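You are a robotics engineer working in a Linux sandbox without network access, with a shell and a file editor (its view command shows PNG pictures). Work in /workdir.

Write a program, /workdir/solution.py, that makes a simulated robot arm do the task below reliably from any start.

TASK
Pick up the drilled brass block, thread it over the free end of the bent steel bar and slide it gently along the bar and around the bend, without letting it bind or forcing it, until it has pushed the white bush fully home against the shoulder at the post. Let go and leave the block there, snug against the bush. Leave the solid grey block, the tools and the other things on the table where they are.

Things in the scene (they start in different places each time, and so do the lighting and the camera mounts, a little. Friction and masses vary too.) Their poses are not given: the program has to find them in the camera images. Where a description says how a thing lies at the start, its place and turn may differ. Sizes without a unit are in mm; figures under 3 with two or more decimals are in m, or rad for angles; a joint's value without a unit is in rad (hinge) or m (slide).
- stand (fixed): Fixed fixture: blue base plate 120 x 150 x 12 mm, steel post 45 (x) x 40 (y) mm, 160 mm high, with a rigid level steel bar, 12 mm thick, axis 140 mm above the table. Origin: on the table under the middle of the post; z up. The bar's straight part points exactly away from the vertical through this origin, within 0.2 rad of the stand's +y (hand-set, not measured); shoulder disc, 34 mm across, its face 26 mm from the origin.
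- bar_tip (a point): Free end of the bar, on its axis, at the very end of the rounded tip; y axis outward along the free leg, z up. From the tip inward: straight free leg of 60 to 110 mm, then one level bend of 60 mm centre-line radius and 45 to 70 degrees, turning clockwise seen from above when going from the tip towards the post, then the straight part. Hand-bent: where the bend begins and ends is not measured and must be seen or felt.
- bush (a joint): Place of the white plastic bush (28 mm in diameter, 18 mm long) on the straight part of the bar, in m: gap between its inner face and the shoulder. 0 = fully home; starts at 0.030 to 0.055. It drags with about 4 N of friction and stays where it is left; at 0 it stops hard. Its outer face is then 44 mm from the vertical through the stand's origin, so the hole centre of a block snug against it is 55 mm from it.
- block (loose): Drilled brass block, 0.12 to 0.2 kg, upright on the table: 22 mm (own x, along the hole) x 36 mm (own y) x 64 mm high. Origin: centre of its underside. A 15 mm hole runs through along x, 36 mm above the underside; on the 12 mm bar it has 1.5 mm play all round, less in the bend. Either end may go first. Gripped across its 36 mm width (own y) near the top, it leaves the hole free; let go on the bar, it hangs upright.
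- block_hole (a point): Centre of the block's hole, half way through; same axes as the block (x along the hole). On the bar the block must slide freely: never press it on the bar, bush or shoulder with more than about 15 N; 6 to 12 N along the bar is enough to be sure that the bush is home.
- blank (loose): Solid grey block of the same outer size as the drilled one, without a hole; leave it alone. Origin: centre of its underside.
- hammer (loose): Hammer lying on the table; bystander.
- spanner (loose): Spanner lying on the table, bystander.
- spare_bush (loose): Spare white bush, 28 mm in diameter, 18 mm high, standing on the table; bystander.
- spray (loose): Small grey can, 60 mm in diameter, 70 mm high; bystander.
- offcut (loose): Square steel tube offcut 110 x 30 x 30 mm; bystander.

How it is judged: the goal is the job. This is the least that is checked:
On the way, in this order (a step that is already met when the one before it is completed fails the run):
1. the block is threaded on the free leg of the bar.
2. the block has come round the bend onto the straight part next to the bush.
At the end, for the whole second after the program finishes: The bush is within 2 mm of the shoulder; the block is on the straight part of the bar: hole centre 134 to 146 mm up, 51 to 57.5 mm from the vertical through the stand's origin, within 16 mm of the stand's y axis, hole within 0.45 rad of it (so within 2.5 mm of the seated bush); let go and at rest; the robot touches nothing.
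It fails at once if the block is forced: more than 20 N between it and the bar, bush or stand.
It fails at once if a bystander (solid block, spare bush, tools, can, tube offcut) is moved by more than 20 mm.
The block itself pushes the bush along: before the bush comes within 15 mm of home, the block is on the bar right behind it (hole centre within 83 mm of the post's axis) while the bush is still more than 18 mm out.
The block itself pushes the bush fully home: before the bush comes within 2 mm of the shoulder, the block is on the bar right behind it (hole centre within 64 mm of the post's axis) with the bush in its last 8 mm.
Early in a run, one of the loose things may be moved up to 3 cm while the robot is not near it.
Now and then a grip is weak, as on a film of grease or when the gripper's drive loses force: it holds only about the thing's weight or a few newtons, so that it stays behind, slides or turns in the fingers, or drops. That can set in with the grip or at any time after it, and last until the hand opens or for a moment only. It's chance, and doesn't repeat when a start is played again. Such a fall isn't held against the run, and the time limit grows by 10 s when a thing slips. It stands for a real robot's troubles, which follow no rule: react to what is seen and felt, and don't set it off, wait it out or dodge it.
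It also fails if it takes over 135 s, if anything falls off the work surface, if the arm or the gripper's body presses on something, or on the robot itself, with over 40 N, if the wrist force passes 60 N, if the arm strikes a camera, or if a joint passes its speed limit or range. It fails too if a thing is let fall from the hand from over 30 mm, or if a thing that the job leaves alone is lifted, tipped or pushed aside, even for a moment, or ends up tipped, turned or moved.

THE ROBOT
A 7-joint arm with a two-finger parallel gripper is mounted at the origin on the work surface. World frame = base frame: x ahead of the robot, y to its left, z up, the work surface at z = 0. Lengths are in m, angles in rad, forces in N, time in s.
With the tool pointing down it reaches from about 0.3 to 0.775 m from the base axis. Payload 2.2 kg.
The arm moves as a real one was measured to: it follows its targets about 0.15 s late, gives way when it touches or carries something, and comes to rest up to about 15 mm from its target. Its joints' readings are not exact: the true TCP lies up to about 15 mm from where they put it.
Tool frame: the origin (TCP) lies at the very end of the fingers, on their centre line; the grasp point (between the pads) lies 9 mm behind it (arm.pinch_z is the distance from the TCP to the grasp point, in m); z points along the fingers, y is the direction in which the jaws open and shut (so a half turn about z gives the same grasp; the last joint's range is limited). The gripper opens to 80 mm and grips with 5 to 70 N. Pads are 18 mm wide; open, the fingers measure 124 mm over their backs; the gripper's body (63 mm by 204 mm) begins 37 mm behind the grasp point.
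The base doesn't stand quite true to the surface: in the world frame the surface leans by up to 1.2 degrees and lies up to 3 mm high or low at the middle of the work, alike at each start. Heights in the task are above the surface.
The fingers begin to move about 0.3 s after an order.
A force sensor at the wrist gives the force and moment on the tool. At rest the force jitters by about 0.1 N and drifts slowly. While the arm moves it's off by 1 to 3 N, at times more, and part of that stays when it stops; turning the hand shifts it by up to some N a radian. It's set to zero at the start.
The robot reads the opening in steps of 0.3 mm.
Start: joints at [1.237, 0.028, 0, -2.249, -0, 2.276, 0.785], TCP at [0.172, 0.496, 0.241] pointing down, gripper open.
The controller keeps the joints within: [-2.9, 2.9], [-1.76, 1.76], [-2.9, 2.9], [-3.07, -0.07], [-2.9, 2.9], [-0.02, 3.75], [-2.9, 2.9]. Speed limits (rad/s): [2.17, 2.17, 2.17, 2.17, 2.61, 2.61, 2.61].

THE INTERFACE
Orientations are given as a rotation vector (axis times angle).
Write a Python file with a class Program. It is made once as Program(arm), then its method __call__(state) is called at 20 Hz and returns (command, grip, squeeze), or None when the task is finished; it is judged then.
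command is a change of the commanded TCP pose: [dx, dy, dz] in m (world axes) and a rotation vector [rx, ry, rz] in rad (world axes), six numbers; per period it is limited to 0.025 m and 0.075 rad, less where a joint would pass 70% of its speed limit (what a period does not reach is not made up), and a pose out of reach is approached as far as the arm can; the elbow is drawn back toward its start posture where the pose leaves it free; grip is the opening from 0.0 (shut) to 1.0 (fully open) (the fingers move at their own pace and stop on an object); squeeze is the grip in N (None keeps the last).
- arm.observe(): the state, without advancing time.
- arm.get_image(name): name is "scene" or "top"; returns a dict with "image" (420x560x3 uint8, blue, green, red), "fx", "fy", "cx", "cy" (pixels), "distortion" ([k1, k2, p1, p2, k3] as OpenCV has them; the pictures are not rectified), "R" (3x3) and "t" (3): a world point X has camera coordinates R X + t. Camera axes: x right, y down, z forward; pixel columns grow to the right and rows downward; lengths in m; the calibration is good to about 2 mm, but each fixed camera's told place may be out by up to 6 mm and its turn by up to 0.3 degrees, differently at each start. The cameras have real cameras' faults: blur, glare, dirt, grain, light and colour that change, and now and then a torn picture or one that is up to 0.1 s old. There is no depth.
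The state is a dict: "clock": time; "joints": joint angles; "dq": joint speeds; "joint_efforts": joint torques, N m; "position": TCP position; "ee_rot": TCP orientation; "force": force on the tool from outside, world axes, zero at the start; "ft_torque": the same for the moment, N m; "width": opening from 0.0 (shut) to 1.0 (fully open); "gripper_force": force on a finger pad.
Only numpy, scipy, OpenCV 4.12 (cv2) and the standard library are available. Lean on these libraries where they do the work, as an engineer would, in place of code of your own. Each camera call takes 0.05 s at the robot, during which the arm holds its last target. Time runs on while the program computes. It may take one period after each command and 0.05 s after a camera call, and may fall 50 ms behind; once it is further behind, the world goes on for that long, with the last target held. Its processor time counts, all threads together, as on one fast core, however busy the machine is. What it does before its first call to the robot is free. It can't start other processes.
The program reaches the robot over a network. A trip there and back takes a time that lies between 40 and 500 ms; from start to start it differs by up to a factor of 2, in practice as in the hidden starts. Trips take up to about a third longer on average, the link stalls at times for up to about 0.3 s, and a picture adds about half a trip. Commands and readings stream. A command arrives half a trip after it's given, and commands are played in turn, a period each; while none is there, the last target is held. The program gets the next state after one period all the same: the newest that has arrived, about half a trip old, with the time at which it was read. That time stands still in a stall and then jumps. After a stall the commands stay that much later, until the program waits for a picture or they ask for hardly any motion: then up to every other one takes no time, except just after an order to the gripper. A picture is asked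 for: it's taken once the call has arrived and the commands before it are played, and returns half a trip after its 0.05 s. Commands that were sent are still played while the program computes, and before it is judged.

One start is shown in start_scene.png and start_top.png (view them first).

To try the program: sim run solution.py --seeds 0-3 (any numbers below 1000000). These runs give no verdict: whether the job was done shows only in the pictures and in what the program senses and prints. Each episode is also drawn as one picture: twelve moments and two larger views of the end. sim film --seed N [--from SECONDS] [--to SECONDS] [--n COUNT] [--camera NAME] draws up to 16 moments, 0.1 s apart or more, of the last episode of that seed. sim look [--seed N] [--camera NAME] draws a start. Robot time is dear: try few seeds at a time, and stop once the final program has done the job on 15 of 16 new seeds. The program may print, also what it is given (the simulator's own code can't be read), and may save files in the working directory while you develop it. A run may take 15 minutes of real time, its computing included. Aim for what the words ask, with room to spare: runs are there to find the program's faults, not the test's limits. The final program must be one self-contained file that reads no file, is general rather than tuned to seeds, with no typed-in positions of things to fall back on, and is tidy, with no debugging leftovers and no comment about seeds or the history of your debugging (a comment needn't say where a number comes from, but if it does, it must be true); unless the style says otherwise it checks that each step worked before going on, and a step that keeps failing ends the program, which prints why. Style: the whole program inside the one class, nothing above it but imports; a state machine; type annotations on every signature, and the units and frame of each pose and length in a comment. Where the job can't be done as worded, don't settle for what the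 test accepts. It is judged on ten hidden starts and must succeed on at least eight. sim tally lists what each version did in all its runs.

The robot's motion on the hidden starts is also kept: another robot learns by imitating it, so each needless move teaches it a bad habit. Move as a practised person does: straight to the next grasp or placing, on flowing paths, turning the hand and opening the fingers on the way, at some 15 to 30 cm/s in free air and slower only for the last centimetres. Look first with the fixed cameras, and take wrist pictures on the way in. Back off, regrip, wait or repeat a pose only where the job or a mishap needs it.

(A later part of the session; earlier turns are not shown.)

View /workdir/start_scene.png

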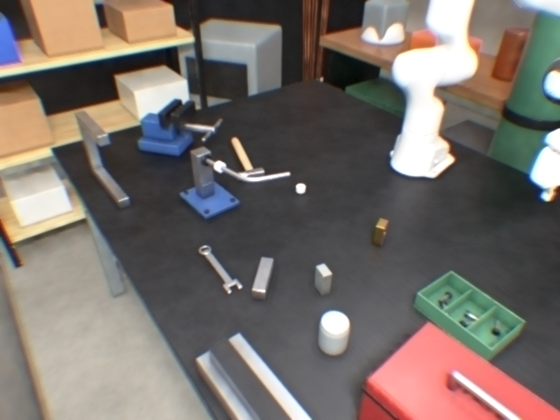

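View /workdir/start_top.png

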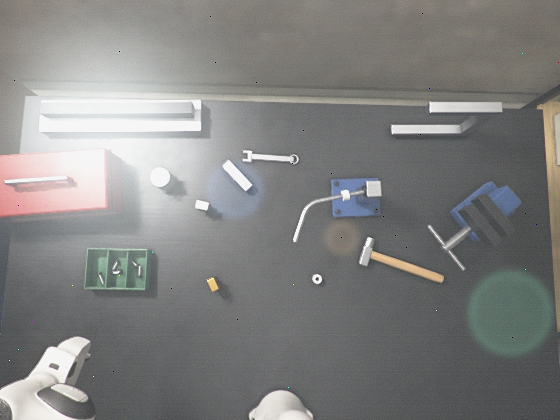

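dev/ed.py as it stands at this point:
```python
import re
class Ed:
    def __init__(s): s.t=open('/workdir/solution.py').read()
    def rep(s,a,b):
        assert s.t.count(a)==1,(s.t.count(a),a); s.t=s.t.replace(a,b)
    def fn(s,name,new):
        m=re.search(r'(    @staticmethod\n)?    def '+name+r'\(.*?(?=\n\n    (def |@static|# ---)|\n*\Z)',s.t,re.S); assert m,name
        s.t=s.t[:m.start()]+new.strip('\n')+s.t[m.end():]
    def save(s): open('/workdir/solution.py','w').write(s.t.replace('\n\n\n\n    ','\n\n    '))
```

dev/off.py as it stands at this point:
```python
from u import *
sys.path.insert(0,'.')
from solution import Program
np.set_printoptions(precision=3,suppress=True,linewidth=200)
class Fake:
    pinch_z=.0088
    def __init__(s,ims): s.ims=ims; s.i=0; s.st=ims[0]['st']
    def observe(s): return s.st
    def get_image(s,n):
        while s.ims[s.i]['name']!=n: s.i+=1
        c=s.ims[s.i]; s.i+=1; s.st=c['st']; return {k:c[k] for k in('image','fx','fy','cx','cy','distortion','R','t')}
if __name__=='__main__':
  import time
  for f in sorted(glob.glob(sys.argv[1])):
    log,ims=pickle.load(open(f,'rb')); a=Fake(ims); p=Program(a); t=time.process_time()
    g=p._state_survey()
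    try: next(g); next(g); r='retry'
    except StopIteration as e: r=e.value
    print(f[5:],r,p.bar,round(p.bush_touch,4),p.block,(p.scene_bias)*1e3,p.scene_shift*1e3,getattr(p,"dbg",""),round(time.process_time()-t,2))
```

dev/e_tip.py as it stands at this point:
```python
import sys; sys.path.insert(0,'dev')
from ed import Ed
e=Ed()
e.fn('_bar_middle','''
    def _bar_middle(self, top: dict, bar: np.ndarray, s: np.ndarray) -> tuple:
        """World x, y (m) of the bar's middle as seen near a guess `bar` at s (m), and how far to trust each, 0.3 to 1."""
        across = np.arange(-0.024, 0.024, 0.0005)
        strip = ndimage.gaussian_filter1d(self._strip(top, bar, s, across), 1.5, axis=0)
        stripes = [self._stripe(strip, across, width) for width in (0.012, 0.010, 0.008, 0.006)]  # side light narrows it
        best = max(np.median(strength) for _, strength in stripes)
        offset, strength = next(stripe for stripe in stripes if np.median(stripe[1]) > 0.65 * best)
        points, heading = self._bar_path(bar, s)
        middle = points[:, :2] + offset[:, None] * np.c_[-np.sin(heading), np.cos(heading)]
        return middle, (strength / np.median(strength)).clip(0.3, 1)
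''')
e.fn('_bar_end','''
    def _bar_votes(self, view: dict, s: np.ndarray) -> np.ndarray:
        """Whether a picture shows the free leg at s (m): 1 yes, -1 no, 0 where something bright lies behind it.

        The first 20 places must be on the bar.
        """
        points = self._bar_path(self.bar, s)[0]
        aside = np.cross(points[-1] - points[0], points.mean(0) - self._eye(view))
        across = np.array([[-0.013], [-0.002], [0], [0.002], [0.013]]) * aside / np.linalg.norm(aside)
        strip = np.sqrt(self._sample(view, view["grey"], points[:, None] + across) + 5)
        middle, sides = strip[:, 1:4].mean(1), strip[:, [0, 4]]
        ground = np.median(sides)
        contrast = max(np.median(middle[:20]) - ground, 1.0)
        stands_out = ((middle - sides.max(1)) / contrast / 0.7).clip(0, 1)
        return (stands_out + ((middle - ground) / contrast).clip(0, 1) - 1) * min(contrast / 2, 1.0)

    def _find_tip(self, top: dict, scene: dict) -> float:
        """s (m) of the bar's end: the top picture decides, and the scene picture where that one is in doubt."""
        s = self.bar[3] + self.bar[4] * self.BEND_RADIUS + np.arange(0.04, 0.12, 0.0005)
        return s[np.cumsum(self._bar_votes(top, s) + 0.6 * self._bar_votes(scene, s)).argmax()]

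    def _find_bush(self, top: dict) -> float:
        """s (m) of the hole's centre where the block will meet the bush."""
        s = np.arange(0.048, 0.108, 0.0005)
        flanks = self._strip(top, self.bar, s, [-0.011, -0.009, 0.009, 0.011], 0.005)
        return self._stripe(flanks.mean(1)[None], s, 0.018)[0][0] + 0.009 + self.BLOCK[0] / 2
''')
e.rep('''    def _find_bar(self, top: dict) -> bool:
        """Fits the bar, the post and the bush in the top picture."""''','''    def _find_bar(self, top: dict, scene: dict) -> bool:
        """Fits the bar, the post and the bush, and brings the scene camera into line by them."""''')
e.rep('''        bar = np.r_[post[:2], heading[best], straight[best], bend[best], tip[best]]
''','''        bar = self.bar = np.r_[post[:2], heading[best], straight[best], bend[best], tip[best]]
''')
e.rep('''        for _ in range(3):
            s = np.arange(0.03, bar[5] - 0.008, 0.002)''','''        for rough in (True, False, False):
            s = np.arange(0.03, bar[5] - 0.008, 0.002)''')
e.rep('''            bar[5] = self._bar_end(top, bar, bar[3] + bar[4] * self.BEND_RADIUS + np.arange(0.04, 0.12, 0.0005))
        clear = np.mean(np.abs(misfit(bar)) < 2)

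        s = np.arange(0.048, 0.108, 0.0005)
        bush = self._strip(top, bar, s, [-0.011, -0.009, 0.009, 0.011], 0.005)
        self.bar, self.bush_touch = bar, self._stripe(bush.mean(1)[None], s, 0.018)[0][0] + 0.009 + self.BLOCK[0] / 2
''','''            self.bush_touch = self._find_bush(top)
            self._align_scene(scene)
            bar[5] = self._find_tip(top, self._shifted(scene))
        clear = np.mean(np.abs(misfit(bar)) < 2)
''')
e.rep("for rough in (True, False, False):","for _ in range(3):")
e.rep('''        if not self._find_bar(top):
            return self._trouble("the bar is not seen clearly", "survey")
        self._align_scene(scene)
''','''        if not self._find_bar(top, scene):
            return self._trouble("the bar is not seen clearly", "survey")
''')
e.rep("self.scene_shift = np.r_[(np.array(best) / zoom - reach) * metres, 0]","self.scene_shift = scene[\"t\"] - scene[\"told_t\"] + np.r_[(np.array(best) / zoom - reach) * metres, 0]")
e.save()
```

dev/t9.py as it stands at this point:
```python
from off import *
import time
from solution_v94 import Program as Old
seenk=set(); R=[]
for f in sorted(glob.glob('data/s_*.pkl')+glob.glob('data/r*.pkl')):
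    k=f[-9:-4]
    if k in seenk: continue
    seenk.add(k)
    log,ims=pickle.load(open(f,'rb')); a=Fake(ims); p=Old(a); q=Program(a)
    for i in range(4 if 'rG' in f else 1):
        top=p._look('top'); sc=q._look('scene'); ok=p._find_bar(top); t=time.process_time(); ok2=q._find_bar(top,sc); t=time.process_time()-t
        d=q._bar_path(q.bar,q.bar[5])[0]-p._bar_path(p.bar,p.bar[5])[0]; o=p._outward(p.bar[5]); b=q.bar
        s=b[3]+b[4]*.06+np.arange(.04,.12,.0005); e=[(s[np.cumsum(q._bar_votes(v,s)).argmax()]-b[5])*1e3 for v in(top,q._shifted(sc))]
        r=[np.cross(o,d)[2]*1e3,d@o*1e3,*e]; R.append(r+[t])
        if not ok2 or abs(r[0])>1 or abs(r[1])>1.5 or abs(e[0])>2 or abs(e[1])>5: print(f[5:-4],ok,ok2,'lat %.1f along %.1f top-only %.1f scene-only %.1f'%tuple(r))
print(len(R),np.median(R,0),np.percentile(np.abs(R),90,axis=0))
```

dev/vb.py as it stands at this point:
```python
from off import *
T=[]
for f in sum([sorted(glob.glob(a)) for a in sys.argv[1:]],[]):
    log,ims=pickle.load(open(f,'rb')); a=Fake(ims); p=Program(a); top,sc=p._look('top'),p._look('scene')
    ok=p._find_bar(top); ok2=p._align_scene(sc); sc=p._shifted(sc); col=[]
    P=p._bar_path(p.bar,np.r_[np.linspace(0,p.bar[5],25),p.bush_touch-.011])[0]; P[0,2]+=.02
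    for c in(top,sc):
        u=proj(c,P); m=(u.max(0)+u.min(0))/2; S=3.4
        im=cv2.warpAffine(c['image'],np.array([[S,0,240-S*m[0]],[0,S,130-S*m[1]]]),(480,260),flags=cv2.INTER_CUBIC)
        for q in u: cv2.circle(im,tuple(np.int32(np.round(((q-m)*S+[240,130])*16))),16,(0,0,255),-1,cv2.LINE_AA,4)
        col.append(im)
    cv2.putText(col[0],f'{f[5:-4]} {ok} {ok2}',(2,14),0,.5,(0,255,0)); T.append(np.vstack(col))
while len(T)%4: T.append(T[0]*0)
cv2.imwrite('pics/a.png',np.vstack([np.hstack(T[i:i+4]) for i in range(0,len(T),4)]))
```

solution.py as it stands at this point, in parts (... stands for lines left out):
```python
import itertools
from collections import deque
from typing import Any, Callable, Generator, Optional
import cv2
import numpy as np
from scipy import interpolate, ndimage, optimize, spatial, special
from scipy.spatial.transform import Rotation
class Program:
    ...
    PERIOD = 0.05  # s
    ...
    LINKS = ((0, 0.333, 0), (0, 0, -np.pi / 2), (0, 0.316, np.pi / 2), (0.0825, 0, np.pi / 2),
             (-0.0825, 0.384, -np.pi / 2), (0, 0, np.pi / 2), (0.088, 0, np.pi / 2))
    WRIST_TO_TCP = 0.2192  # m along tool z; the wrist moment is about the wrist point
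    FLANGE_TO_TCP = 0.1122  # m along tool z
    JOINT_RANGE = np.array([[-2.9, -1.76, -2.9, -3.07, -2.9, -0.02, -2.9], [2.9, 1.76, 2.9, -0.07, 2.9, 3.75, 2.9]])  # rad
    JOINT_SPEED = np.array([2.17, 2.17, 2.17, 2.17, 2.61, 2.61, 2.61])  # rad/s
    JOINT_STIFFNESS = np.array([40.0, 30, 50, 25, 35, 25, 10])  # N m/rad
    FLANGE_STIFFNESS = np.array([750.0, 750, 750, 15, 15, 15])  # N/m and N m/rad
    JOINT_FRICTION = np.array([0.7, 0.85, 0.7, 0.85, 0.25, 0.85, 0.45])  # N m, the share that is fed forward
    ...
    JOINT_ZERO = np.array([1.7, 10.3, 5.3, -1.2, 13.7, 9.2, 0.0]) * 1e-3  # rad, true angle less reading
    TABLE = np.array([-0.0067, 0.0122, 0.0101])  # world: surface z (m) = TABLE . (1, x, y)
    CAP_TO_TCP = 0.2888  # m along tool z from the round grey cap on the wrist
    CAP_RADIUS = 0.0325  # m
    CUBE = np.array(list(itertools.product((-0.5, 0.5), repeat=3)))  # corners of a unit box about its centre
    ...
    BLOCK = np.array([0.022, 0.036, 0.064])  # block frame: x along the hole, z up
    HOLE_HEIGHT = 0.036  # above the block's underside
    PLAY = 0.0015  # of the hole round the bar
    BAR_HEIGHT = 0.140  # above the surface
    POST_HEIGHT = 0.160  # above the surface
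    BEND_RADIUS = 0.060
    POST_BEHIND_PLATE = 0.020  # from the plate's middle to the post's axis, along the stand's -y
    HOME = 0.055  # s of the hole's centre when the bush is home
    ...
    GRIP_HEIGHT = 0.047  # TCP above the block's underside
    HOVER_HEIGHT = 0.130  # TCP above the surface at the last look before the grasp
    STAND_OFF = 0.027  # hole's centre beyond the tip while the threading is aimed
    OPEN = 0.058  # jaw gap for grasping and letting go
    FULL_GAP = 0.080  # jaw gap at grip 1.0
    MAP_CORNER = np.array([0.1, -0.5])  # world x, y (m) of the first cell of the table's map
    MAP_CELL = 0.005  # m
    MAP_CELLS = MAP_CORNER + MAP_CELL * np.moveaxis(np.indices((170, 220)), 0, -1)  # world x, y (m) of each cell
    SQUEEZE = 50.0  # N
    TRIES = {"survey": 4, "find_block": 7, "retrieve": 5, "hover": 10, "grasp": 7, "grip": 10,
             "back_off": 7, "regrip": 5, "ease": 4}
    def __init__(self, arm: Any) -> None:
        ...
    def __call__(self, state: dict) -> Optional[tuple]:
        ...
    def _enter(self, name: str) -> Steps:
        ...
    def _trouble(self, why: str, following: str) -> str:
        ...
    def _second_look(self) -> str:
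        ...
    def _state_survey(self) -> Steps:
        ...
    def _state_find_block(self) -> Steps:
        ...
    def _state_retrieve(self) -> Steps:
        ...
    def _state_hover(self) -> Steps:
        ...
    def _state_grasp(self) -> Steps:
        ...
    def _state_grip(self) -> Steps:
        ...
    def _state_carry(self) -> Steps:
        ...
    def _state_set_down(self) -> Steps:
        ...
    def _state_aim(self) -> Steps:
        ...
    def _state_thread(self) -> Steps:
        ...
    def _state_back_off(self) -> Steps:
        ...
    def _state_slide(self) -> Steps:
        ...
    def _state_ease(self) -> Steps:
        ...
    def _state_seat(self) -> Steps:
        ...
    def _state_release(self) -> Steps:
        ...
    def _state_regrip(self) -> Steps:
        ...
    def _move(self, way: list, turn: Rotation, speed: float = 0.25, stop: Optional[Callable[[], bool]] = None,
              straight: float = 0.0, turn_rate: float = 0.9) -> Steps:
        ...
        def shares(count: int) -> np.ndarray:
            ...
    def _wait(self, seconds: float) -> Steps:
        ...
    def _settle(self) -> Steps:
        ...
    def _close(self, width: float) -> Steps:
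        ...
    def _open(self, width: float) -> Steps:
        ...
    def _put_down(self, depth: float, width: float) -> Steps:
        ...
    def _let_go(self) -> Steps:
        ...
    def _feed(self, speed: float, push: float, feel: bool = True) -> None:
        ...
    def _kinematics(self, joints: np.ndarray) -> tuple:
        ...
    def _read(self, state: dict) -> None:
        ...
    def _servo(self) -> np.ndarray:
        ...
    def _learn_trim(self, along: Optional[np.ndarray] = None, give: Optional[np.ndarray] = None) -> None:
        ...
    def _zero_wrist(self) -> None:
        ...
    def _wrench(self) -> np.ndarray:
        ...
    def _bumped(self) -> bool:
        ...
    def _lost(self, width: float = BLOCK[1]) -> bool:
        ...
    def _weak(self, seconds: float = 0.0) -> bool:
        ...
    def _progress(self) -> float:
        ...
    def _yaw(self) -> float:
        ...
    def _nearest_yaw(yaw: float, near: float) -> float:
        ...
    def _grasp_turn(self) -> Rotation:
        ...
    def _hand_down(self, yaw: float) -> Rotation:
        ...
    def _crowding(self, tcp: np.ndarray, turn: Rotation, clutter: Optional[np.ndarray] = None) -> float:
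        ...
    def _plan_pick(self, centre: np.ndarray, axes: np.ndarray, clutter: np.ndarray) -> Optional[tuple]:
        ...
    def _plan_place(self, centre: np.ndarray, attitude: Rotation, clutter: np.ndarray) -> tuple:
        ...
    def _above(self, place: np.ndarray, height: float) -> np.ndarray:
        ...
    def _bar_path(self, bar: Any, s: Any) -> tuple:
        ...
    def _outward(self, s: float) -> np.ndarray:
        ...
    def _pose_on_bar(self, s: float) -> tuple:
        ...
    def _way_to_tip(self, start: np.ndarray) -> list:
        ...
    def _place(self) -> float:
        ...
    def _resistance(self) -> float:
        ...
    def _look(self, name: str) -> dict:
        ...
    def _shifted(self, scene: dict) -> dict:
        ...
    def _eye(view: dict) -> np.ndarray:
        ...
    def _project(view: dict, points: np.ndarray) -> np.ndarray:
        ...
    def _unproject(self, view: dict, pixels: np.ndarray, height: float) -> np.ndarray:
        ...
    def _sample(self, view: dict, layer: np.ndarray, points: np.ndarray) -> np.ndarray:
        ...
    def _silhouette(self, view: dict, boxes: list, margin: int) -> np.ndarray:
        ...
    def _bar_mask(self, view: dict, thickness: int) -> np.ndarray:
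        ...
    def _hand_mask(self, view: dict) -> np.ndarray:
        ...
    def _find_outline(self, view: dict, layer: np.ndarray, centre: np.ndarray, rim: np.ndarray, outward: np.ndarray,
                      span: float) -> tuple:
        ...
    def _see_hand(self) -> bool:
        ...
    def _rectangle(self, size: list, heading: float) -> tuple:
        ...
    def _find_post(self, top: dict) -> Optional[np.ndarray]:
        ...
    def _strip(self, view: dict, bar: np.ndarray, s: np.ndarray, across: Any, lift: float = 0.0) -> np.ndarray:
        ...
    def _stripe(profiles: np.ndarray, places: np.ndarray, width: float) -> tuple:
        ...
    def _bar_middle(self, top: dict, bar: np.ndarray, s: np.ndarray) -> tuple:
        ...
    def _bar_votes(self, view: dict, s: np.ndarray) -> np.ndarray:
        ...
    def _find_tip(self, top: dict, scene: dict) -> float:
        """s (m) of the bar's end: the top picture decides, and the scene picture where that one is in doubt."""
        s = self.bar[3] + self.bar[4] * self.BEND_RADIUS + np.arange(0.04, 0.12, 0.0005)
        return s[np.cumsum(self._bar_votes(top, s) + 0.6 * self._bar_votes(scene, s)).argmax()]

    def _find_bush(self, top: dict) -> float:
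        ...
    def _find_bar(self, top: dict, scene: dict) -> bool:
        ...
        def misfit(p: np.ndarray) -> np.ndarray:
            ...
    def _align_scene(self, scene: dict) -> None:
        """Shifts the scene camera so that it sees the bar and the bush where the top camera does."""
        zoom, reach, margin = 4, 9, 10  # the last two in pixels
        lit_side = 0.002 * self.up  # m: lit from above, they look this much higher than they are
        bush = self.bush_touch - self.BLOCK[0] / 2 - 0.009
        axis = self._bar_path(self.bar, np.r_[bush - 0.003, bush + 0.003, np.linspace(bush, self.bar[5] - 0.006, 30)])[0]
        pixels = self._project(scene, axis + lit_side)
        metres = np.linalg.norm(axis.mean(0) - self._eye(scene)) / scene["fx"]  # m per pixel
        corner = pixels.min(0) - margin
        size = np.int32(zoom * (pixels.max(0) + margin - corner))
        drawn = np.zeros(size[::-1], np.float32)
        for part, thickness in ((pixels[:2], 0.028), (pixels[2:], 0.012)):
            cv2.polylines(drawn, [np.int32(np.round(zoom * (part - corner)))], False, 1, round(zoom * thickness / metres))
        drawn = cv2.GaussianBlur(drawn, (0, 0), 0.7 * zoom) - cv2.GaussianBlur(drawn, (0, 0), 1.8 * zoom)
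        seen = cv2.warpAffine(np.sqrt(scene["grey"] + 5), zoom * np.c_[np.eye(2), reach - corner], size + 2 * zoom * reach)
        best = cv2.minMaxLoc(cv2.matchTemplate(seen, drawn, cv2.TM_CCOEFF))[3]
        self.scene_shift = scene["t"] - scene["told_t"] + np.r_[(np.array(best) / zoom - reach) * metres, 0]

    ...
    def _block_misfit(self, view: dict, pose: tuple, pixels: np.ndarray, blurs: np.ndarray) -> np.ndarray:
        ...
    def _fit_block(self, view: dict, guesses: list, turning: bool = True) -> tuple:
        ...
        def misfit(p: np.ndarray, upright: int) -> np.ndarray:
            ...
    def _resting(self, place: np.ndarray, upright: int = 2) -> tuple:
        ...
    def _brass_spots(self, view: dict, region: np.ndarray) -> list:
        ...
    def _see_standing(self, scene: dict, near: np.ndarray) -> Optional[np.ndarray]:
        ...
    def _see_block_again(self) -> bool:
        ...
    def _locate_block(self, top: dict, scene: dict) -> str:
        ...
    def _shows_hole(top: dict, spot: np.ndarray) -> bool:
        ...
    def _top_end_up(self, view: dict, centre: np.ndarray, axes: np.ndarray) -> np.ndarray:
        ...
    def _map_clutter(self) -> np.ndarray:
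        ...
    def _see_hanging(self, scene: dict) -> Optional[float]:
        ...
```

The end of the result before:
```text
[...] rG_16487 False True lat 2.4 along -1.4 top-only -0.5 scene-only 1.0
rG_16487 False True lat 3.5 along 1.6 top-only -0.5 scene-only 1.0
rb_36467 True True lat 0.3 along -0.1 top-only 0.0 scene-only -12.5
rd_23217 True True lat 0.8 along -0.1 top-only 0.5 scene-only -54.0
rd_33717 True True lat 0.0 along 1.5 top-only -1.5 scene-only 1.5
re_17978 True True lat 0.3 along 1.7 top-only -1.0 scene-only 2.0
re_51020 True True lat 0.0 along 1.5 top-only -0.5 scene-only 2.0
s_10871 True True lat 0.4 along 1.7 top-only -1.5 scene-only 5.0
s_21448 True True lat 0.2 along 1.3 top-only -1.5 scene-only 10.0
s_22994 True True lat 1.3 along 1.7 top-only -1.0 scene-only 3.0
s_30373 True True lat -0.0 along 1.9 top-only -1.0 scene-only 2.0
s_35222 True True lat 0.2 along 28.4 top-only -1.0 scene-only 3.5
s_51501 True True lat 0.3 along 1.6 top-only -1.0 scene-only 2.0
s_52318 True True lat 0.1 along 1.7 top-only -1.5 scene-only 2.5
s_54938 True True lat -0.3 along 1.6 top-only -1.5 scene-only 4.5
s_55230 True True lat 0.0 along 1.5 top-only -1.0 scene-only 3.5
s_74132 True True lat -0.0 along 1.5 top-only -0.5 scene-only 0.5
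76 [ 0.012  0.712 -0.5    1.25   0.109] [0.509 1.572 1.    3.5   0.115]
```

```bash
cd /workdir && python3 - <<'EOF'
import sys; sys.path.insert(0,'dev')
from ed import Ed
e=Ed()
e.rep("self.scene_shift = scene[\"t\"] - scene[\"told_t\"] + np.r_[","self.scene_shift = np.r_[")
e.rep('''        zoom, reach, margin = 4, 9, 10  # the last two in pixels
''','''        scene = dict(scene, t=scene["told_t"])
        zoom, reach, margin = 4, 9, 10  # the last two in pixels
''')
e.save()
EOF
cat > dev/t10.py <<'EOF'
from off import *
from solution_v94 import Program as Old
rng=np.random.default_rng(0); seenk=set(); E=[]; T=[]
for f in sorted(glob.glob('data/s_*.pkl')+glob.glob('data/r*.pkl')):
    k=f[-9:-4]
    if k in seenk: continue
    seenk.add(k)
    log,ims=pickle.load(open(f,'rb')); a=Fake(ims); p=Old(a); q=Program(a)
    top=q._look('top'); sc=q._look('scene'); q._find_bar(top,sc); b=q.bar.copy(); tip=q._bar_path(b,b[5])[0]; o=q._outward(b[5])
    S=4; big=dict(top,fx=top['fx']*S,fy=top['fy']*S,cx=top['cx']*S+1.5,cy=top['cy']*S+1.5)
    line=q._project(big,q._bar_path(b,np.linspace(0,b[5]-.006,40))[0]); mpp=np.linalg.norm(tip-q._eye(top))/big['fx']
    for j in range(4):
        c=q._project(big,tip+o*rng.uniform(-.03,.025)+np.cross(q.up,o)*rng.uniform(-.02,.02))
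        m=np.zeros((420*S,560*S),np.float32); cv2.circle(m,tuple(np.int32(c)),int(.0125/mpp),1,-1); cv2.circle(m,tuple(np.int32(c)),int(.0055/mpp),0,-1)
        cv2.polylines(m,[np.int32(line)],False,0,int(.012/mpp)); m=cv2.GaussianBlur(cv2.resize(m,(560,420),interpolation=cv2.INTER_AREA),(0,0),.6)
        white=q._sample(top,top['grey'],q._bar_path(b,np.array([q.bush_touch-.02]))[0]+[0,0,.01])[0] if j==0 else white
        t2=dict(top,grey=top['grey']*(1-m)+m*white); r=[]
        for P,ok in((p,p._find_bar(t2)),(q,q._find_bar(t2,sc))):
            d=P._bar_path(P.bar,P.bar[5])[0]-tip; r+=[ok,np.cross(o,d)[2]*1e3,d@o*1e3]
        E.append(r)
        if not r[3] or abs(r[4])>2 or abs(r[5])>5: print(f[5:-4],np.array(r))
E=np.array(E); print(len(E),'old >5mm',(abs(E[:,2])>5).sum(),'new',(abs(E[:,5])>5).sum())
EOF
python3 dev/t10.py; python3 dev/vb.py 2>/dev/null; sed -i 's/ok=p._find_bar(top); ok2=p._align_scene(sc)/ok=p._find_bar(top,sc); ok2=0/' dev/vb.py; python3 dev/vb.py data/rd_23217.pkl data/rb_36467.pkl data/s_21448.pkl data/s_35222.pkl
```

View /workdir/pics/a.png

```text
rb_13331 [  1.      0.199 -14.194   1.      0.231  -5.738]
rb_13331 [ 1.    -0.102 -9.564  1.     0.119  8.617]
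rb_13331 [ 1.    -0.111 -6.068  1.    -0.081 -5.6  ]
rb_30419 [ 1.    -0.101  7.349  1.    -0.091  6.884]
rc_23365 [ 1.    -0.054  8.463  1.    -0.041  7.96 ]
rd_23217 [  1.      0.131   2.474   1.      0.151 -15.283]
rd_23217 [  1.     -0.247 -11.322   1.      0.116 -13.335]
rd_23217 [  1.      0.047   0.41    1.     -0.025 -10.986]
re_17978 [ 1.    -0.323 13.823  1.     0.124 13.149]
s_03176 [ 1.     2.1   -0.038  1.     2.099 -0.034]
s_10871 [ 1.    -0.356 13.84   1.    -0.015 12.981]
s_17061 [ 1.    -0.157  8.32   1.    -0.114  7.365]
s_21448 [ 1.    -0.226 -3.278  0.    -0.165 10.871]
s_21448 [ 0.    -0.245 12.623  1.    -0.166 10.371]
s_22994 [ 1.    -0.7   11.363  1.    -0.302  9.283]
s_23070 [1.    0.349 6.909 1.    0.353 6.397]
s_28887 [  1.     -0.531 -20.734   1.      0.494 -11.987]
s_28887 [  1.     -0.42  -12.649   1.      0.243 -11.732]
s_28953 [ 1.    -0.05   8.959  1.    -0.089  8.415]
s_30373 [ 1.     0.087 10.649  1.     0.063  9.081]
s_35222 [  1.     -0.166 -28.435   1.      0.112   9.096]
s_43058 [ 1.    -0.097 10.416  1.    -0.134  8.846]
s_45983 [1.    0.35  5.715 1.    0.043 6.027]
s_47765 [1.    0.111 8.105 1.    0.114 7.118]
s_52318 [ 1.    -0.246 -7.397  1.    -0.132 11.879]
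s_57588 [ 1.     0.227 -4.23   1.    -0.059  8.441]
s_59774 [ 1.     0.053 10.063  1.     0.059  7.554]
292 old >5mm 64 new 26
```

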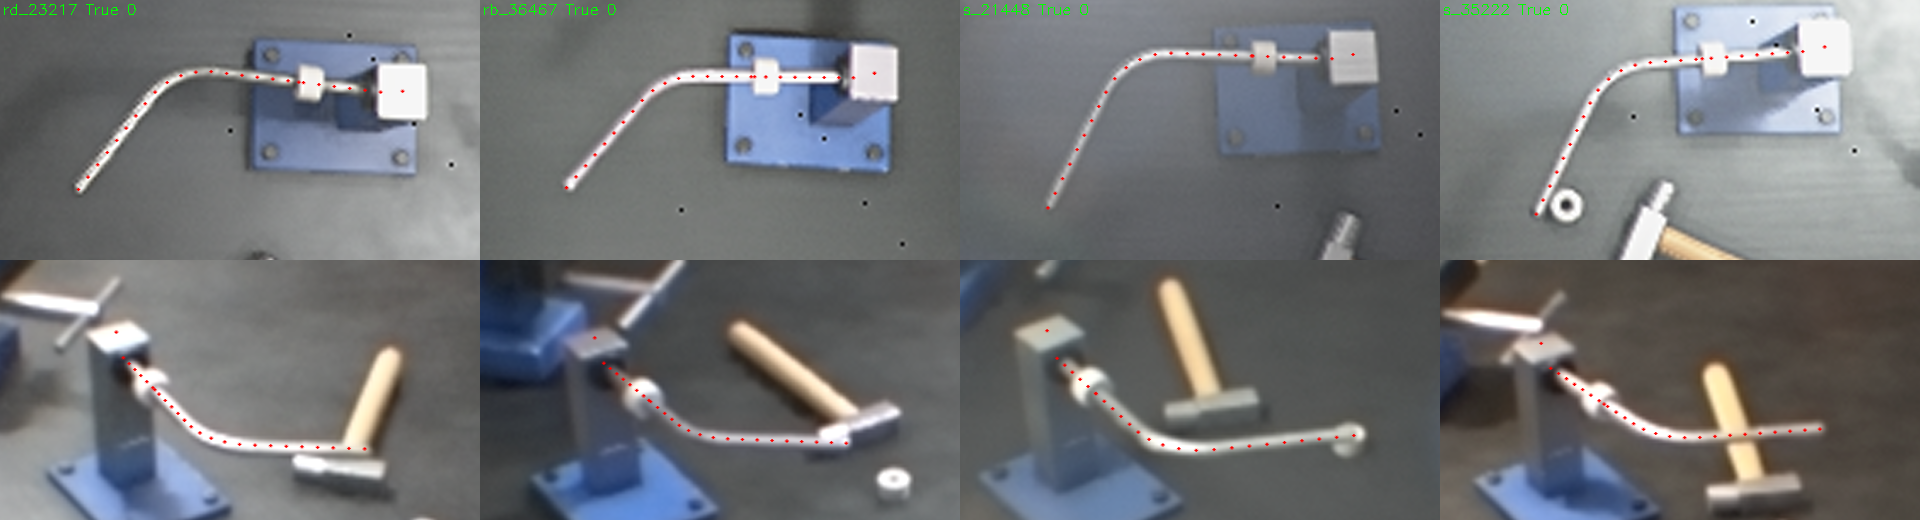

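```bash
cd /workdir && sed -i 's/+ 0.6 \* self._bar_votes(scene, s)/+ 0.9 * self._bar_votes(scene, s)/' solution.py && python3 dev/t10.py | tail -22; python3 dev/t9.py | tail -1; mkdir -p data/old && sed 's#data/s_#data/n_#' dev/probe2.py > dev/probe3.py && sim run dev/probe3.py --seeds 300-339 | grep -c ran; ls data/n_* | wc -l
```

```text
rb_13331 [ 1.    -0.163 -6.133  1.    -0.158 -6.194]
rb_30419 [ 1.    -0.101  7.349  1.    -0.106  6.365]
rc_23365 [ 1.    -0.054  8.463  1.    -0.066  6.927]
rd_23217 [  1.      0.131   2.474   1.      0.149 -16.283]
rd_23217 [  1.     -0.247 -11.322   1.      0.116 -13.834]
rd_23217 [  1.      0.047   0.41    1.      0.016 -11.438]
s_03176 [ 1.     2.048 -0.595  1.     2.052 -0.107]
s_10871 [ 1.    -0.354 13.843  1.    -0.028 12.966]
s_17061 [ 1.    -0.157  8.32   1.    -0.112  5.865]
s_21448 [ 1.    -0.223 -3.778  0.    -0.153 10.379]
s_21448 [ 1.    -0.244 -2.307  1.    -0.162  9.375]
s_23070 [1.    0.08  7.604 1.    0.248 5.779]
s_28887 [  1.     -0.531 -20.734   1.      0.494 -11.987]
s_28887 [  1.     -0.42  -12.649   1.      0.243 -11.732]
s_28953 [ 1.    -0.05   8.959  1.    -0.088  7.415]
s_30373 [ 1.     0.087 10.649  1.     0.063  8.581]
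s_35222 [  1.     -0.166 -28.936   1.      0.107   7.591]
s_45983 [1.    0.355 5.713 1.    0.034 5.518]
s_47765 [1.    0.111 8.105 1.    0.113 6.618]
s_57588 [ 1.     0.226 -5.229  1.     0.009  7.004]
s_59774 [ 1.     0.053 10.063  1.     0.061  6.557]
292 old >5mm 67 new 22
76 [ 0.009  1.004 -0.5    1.     0.109] [0.51  2.036 1.5   3.    0.114]
40
40
```

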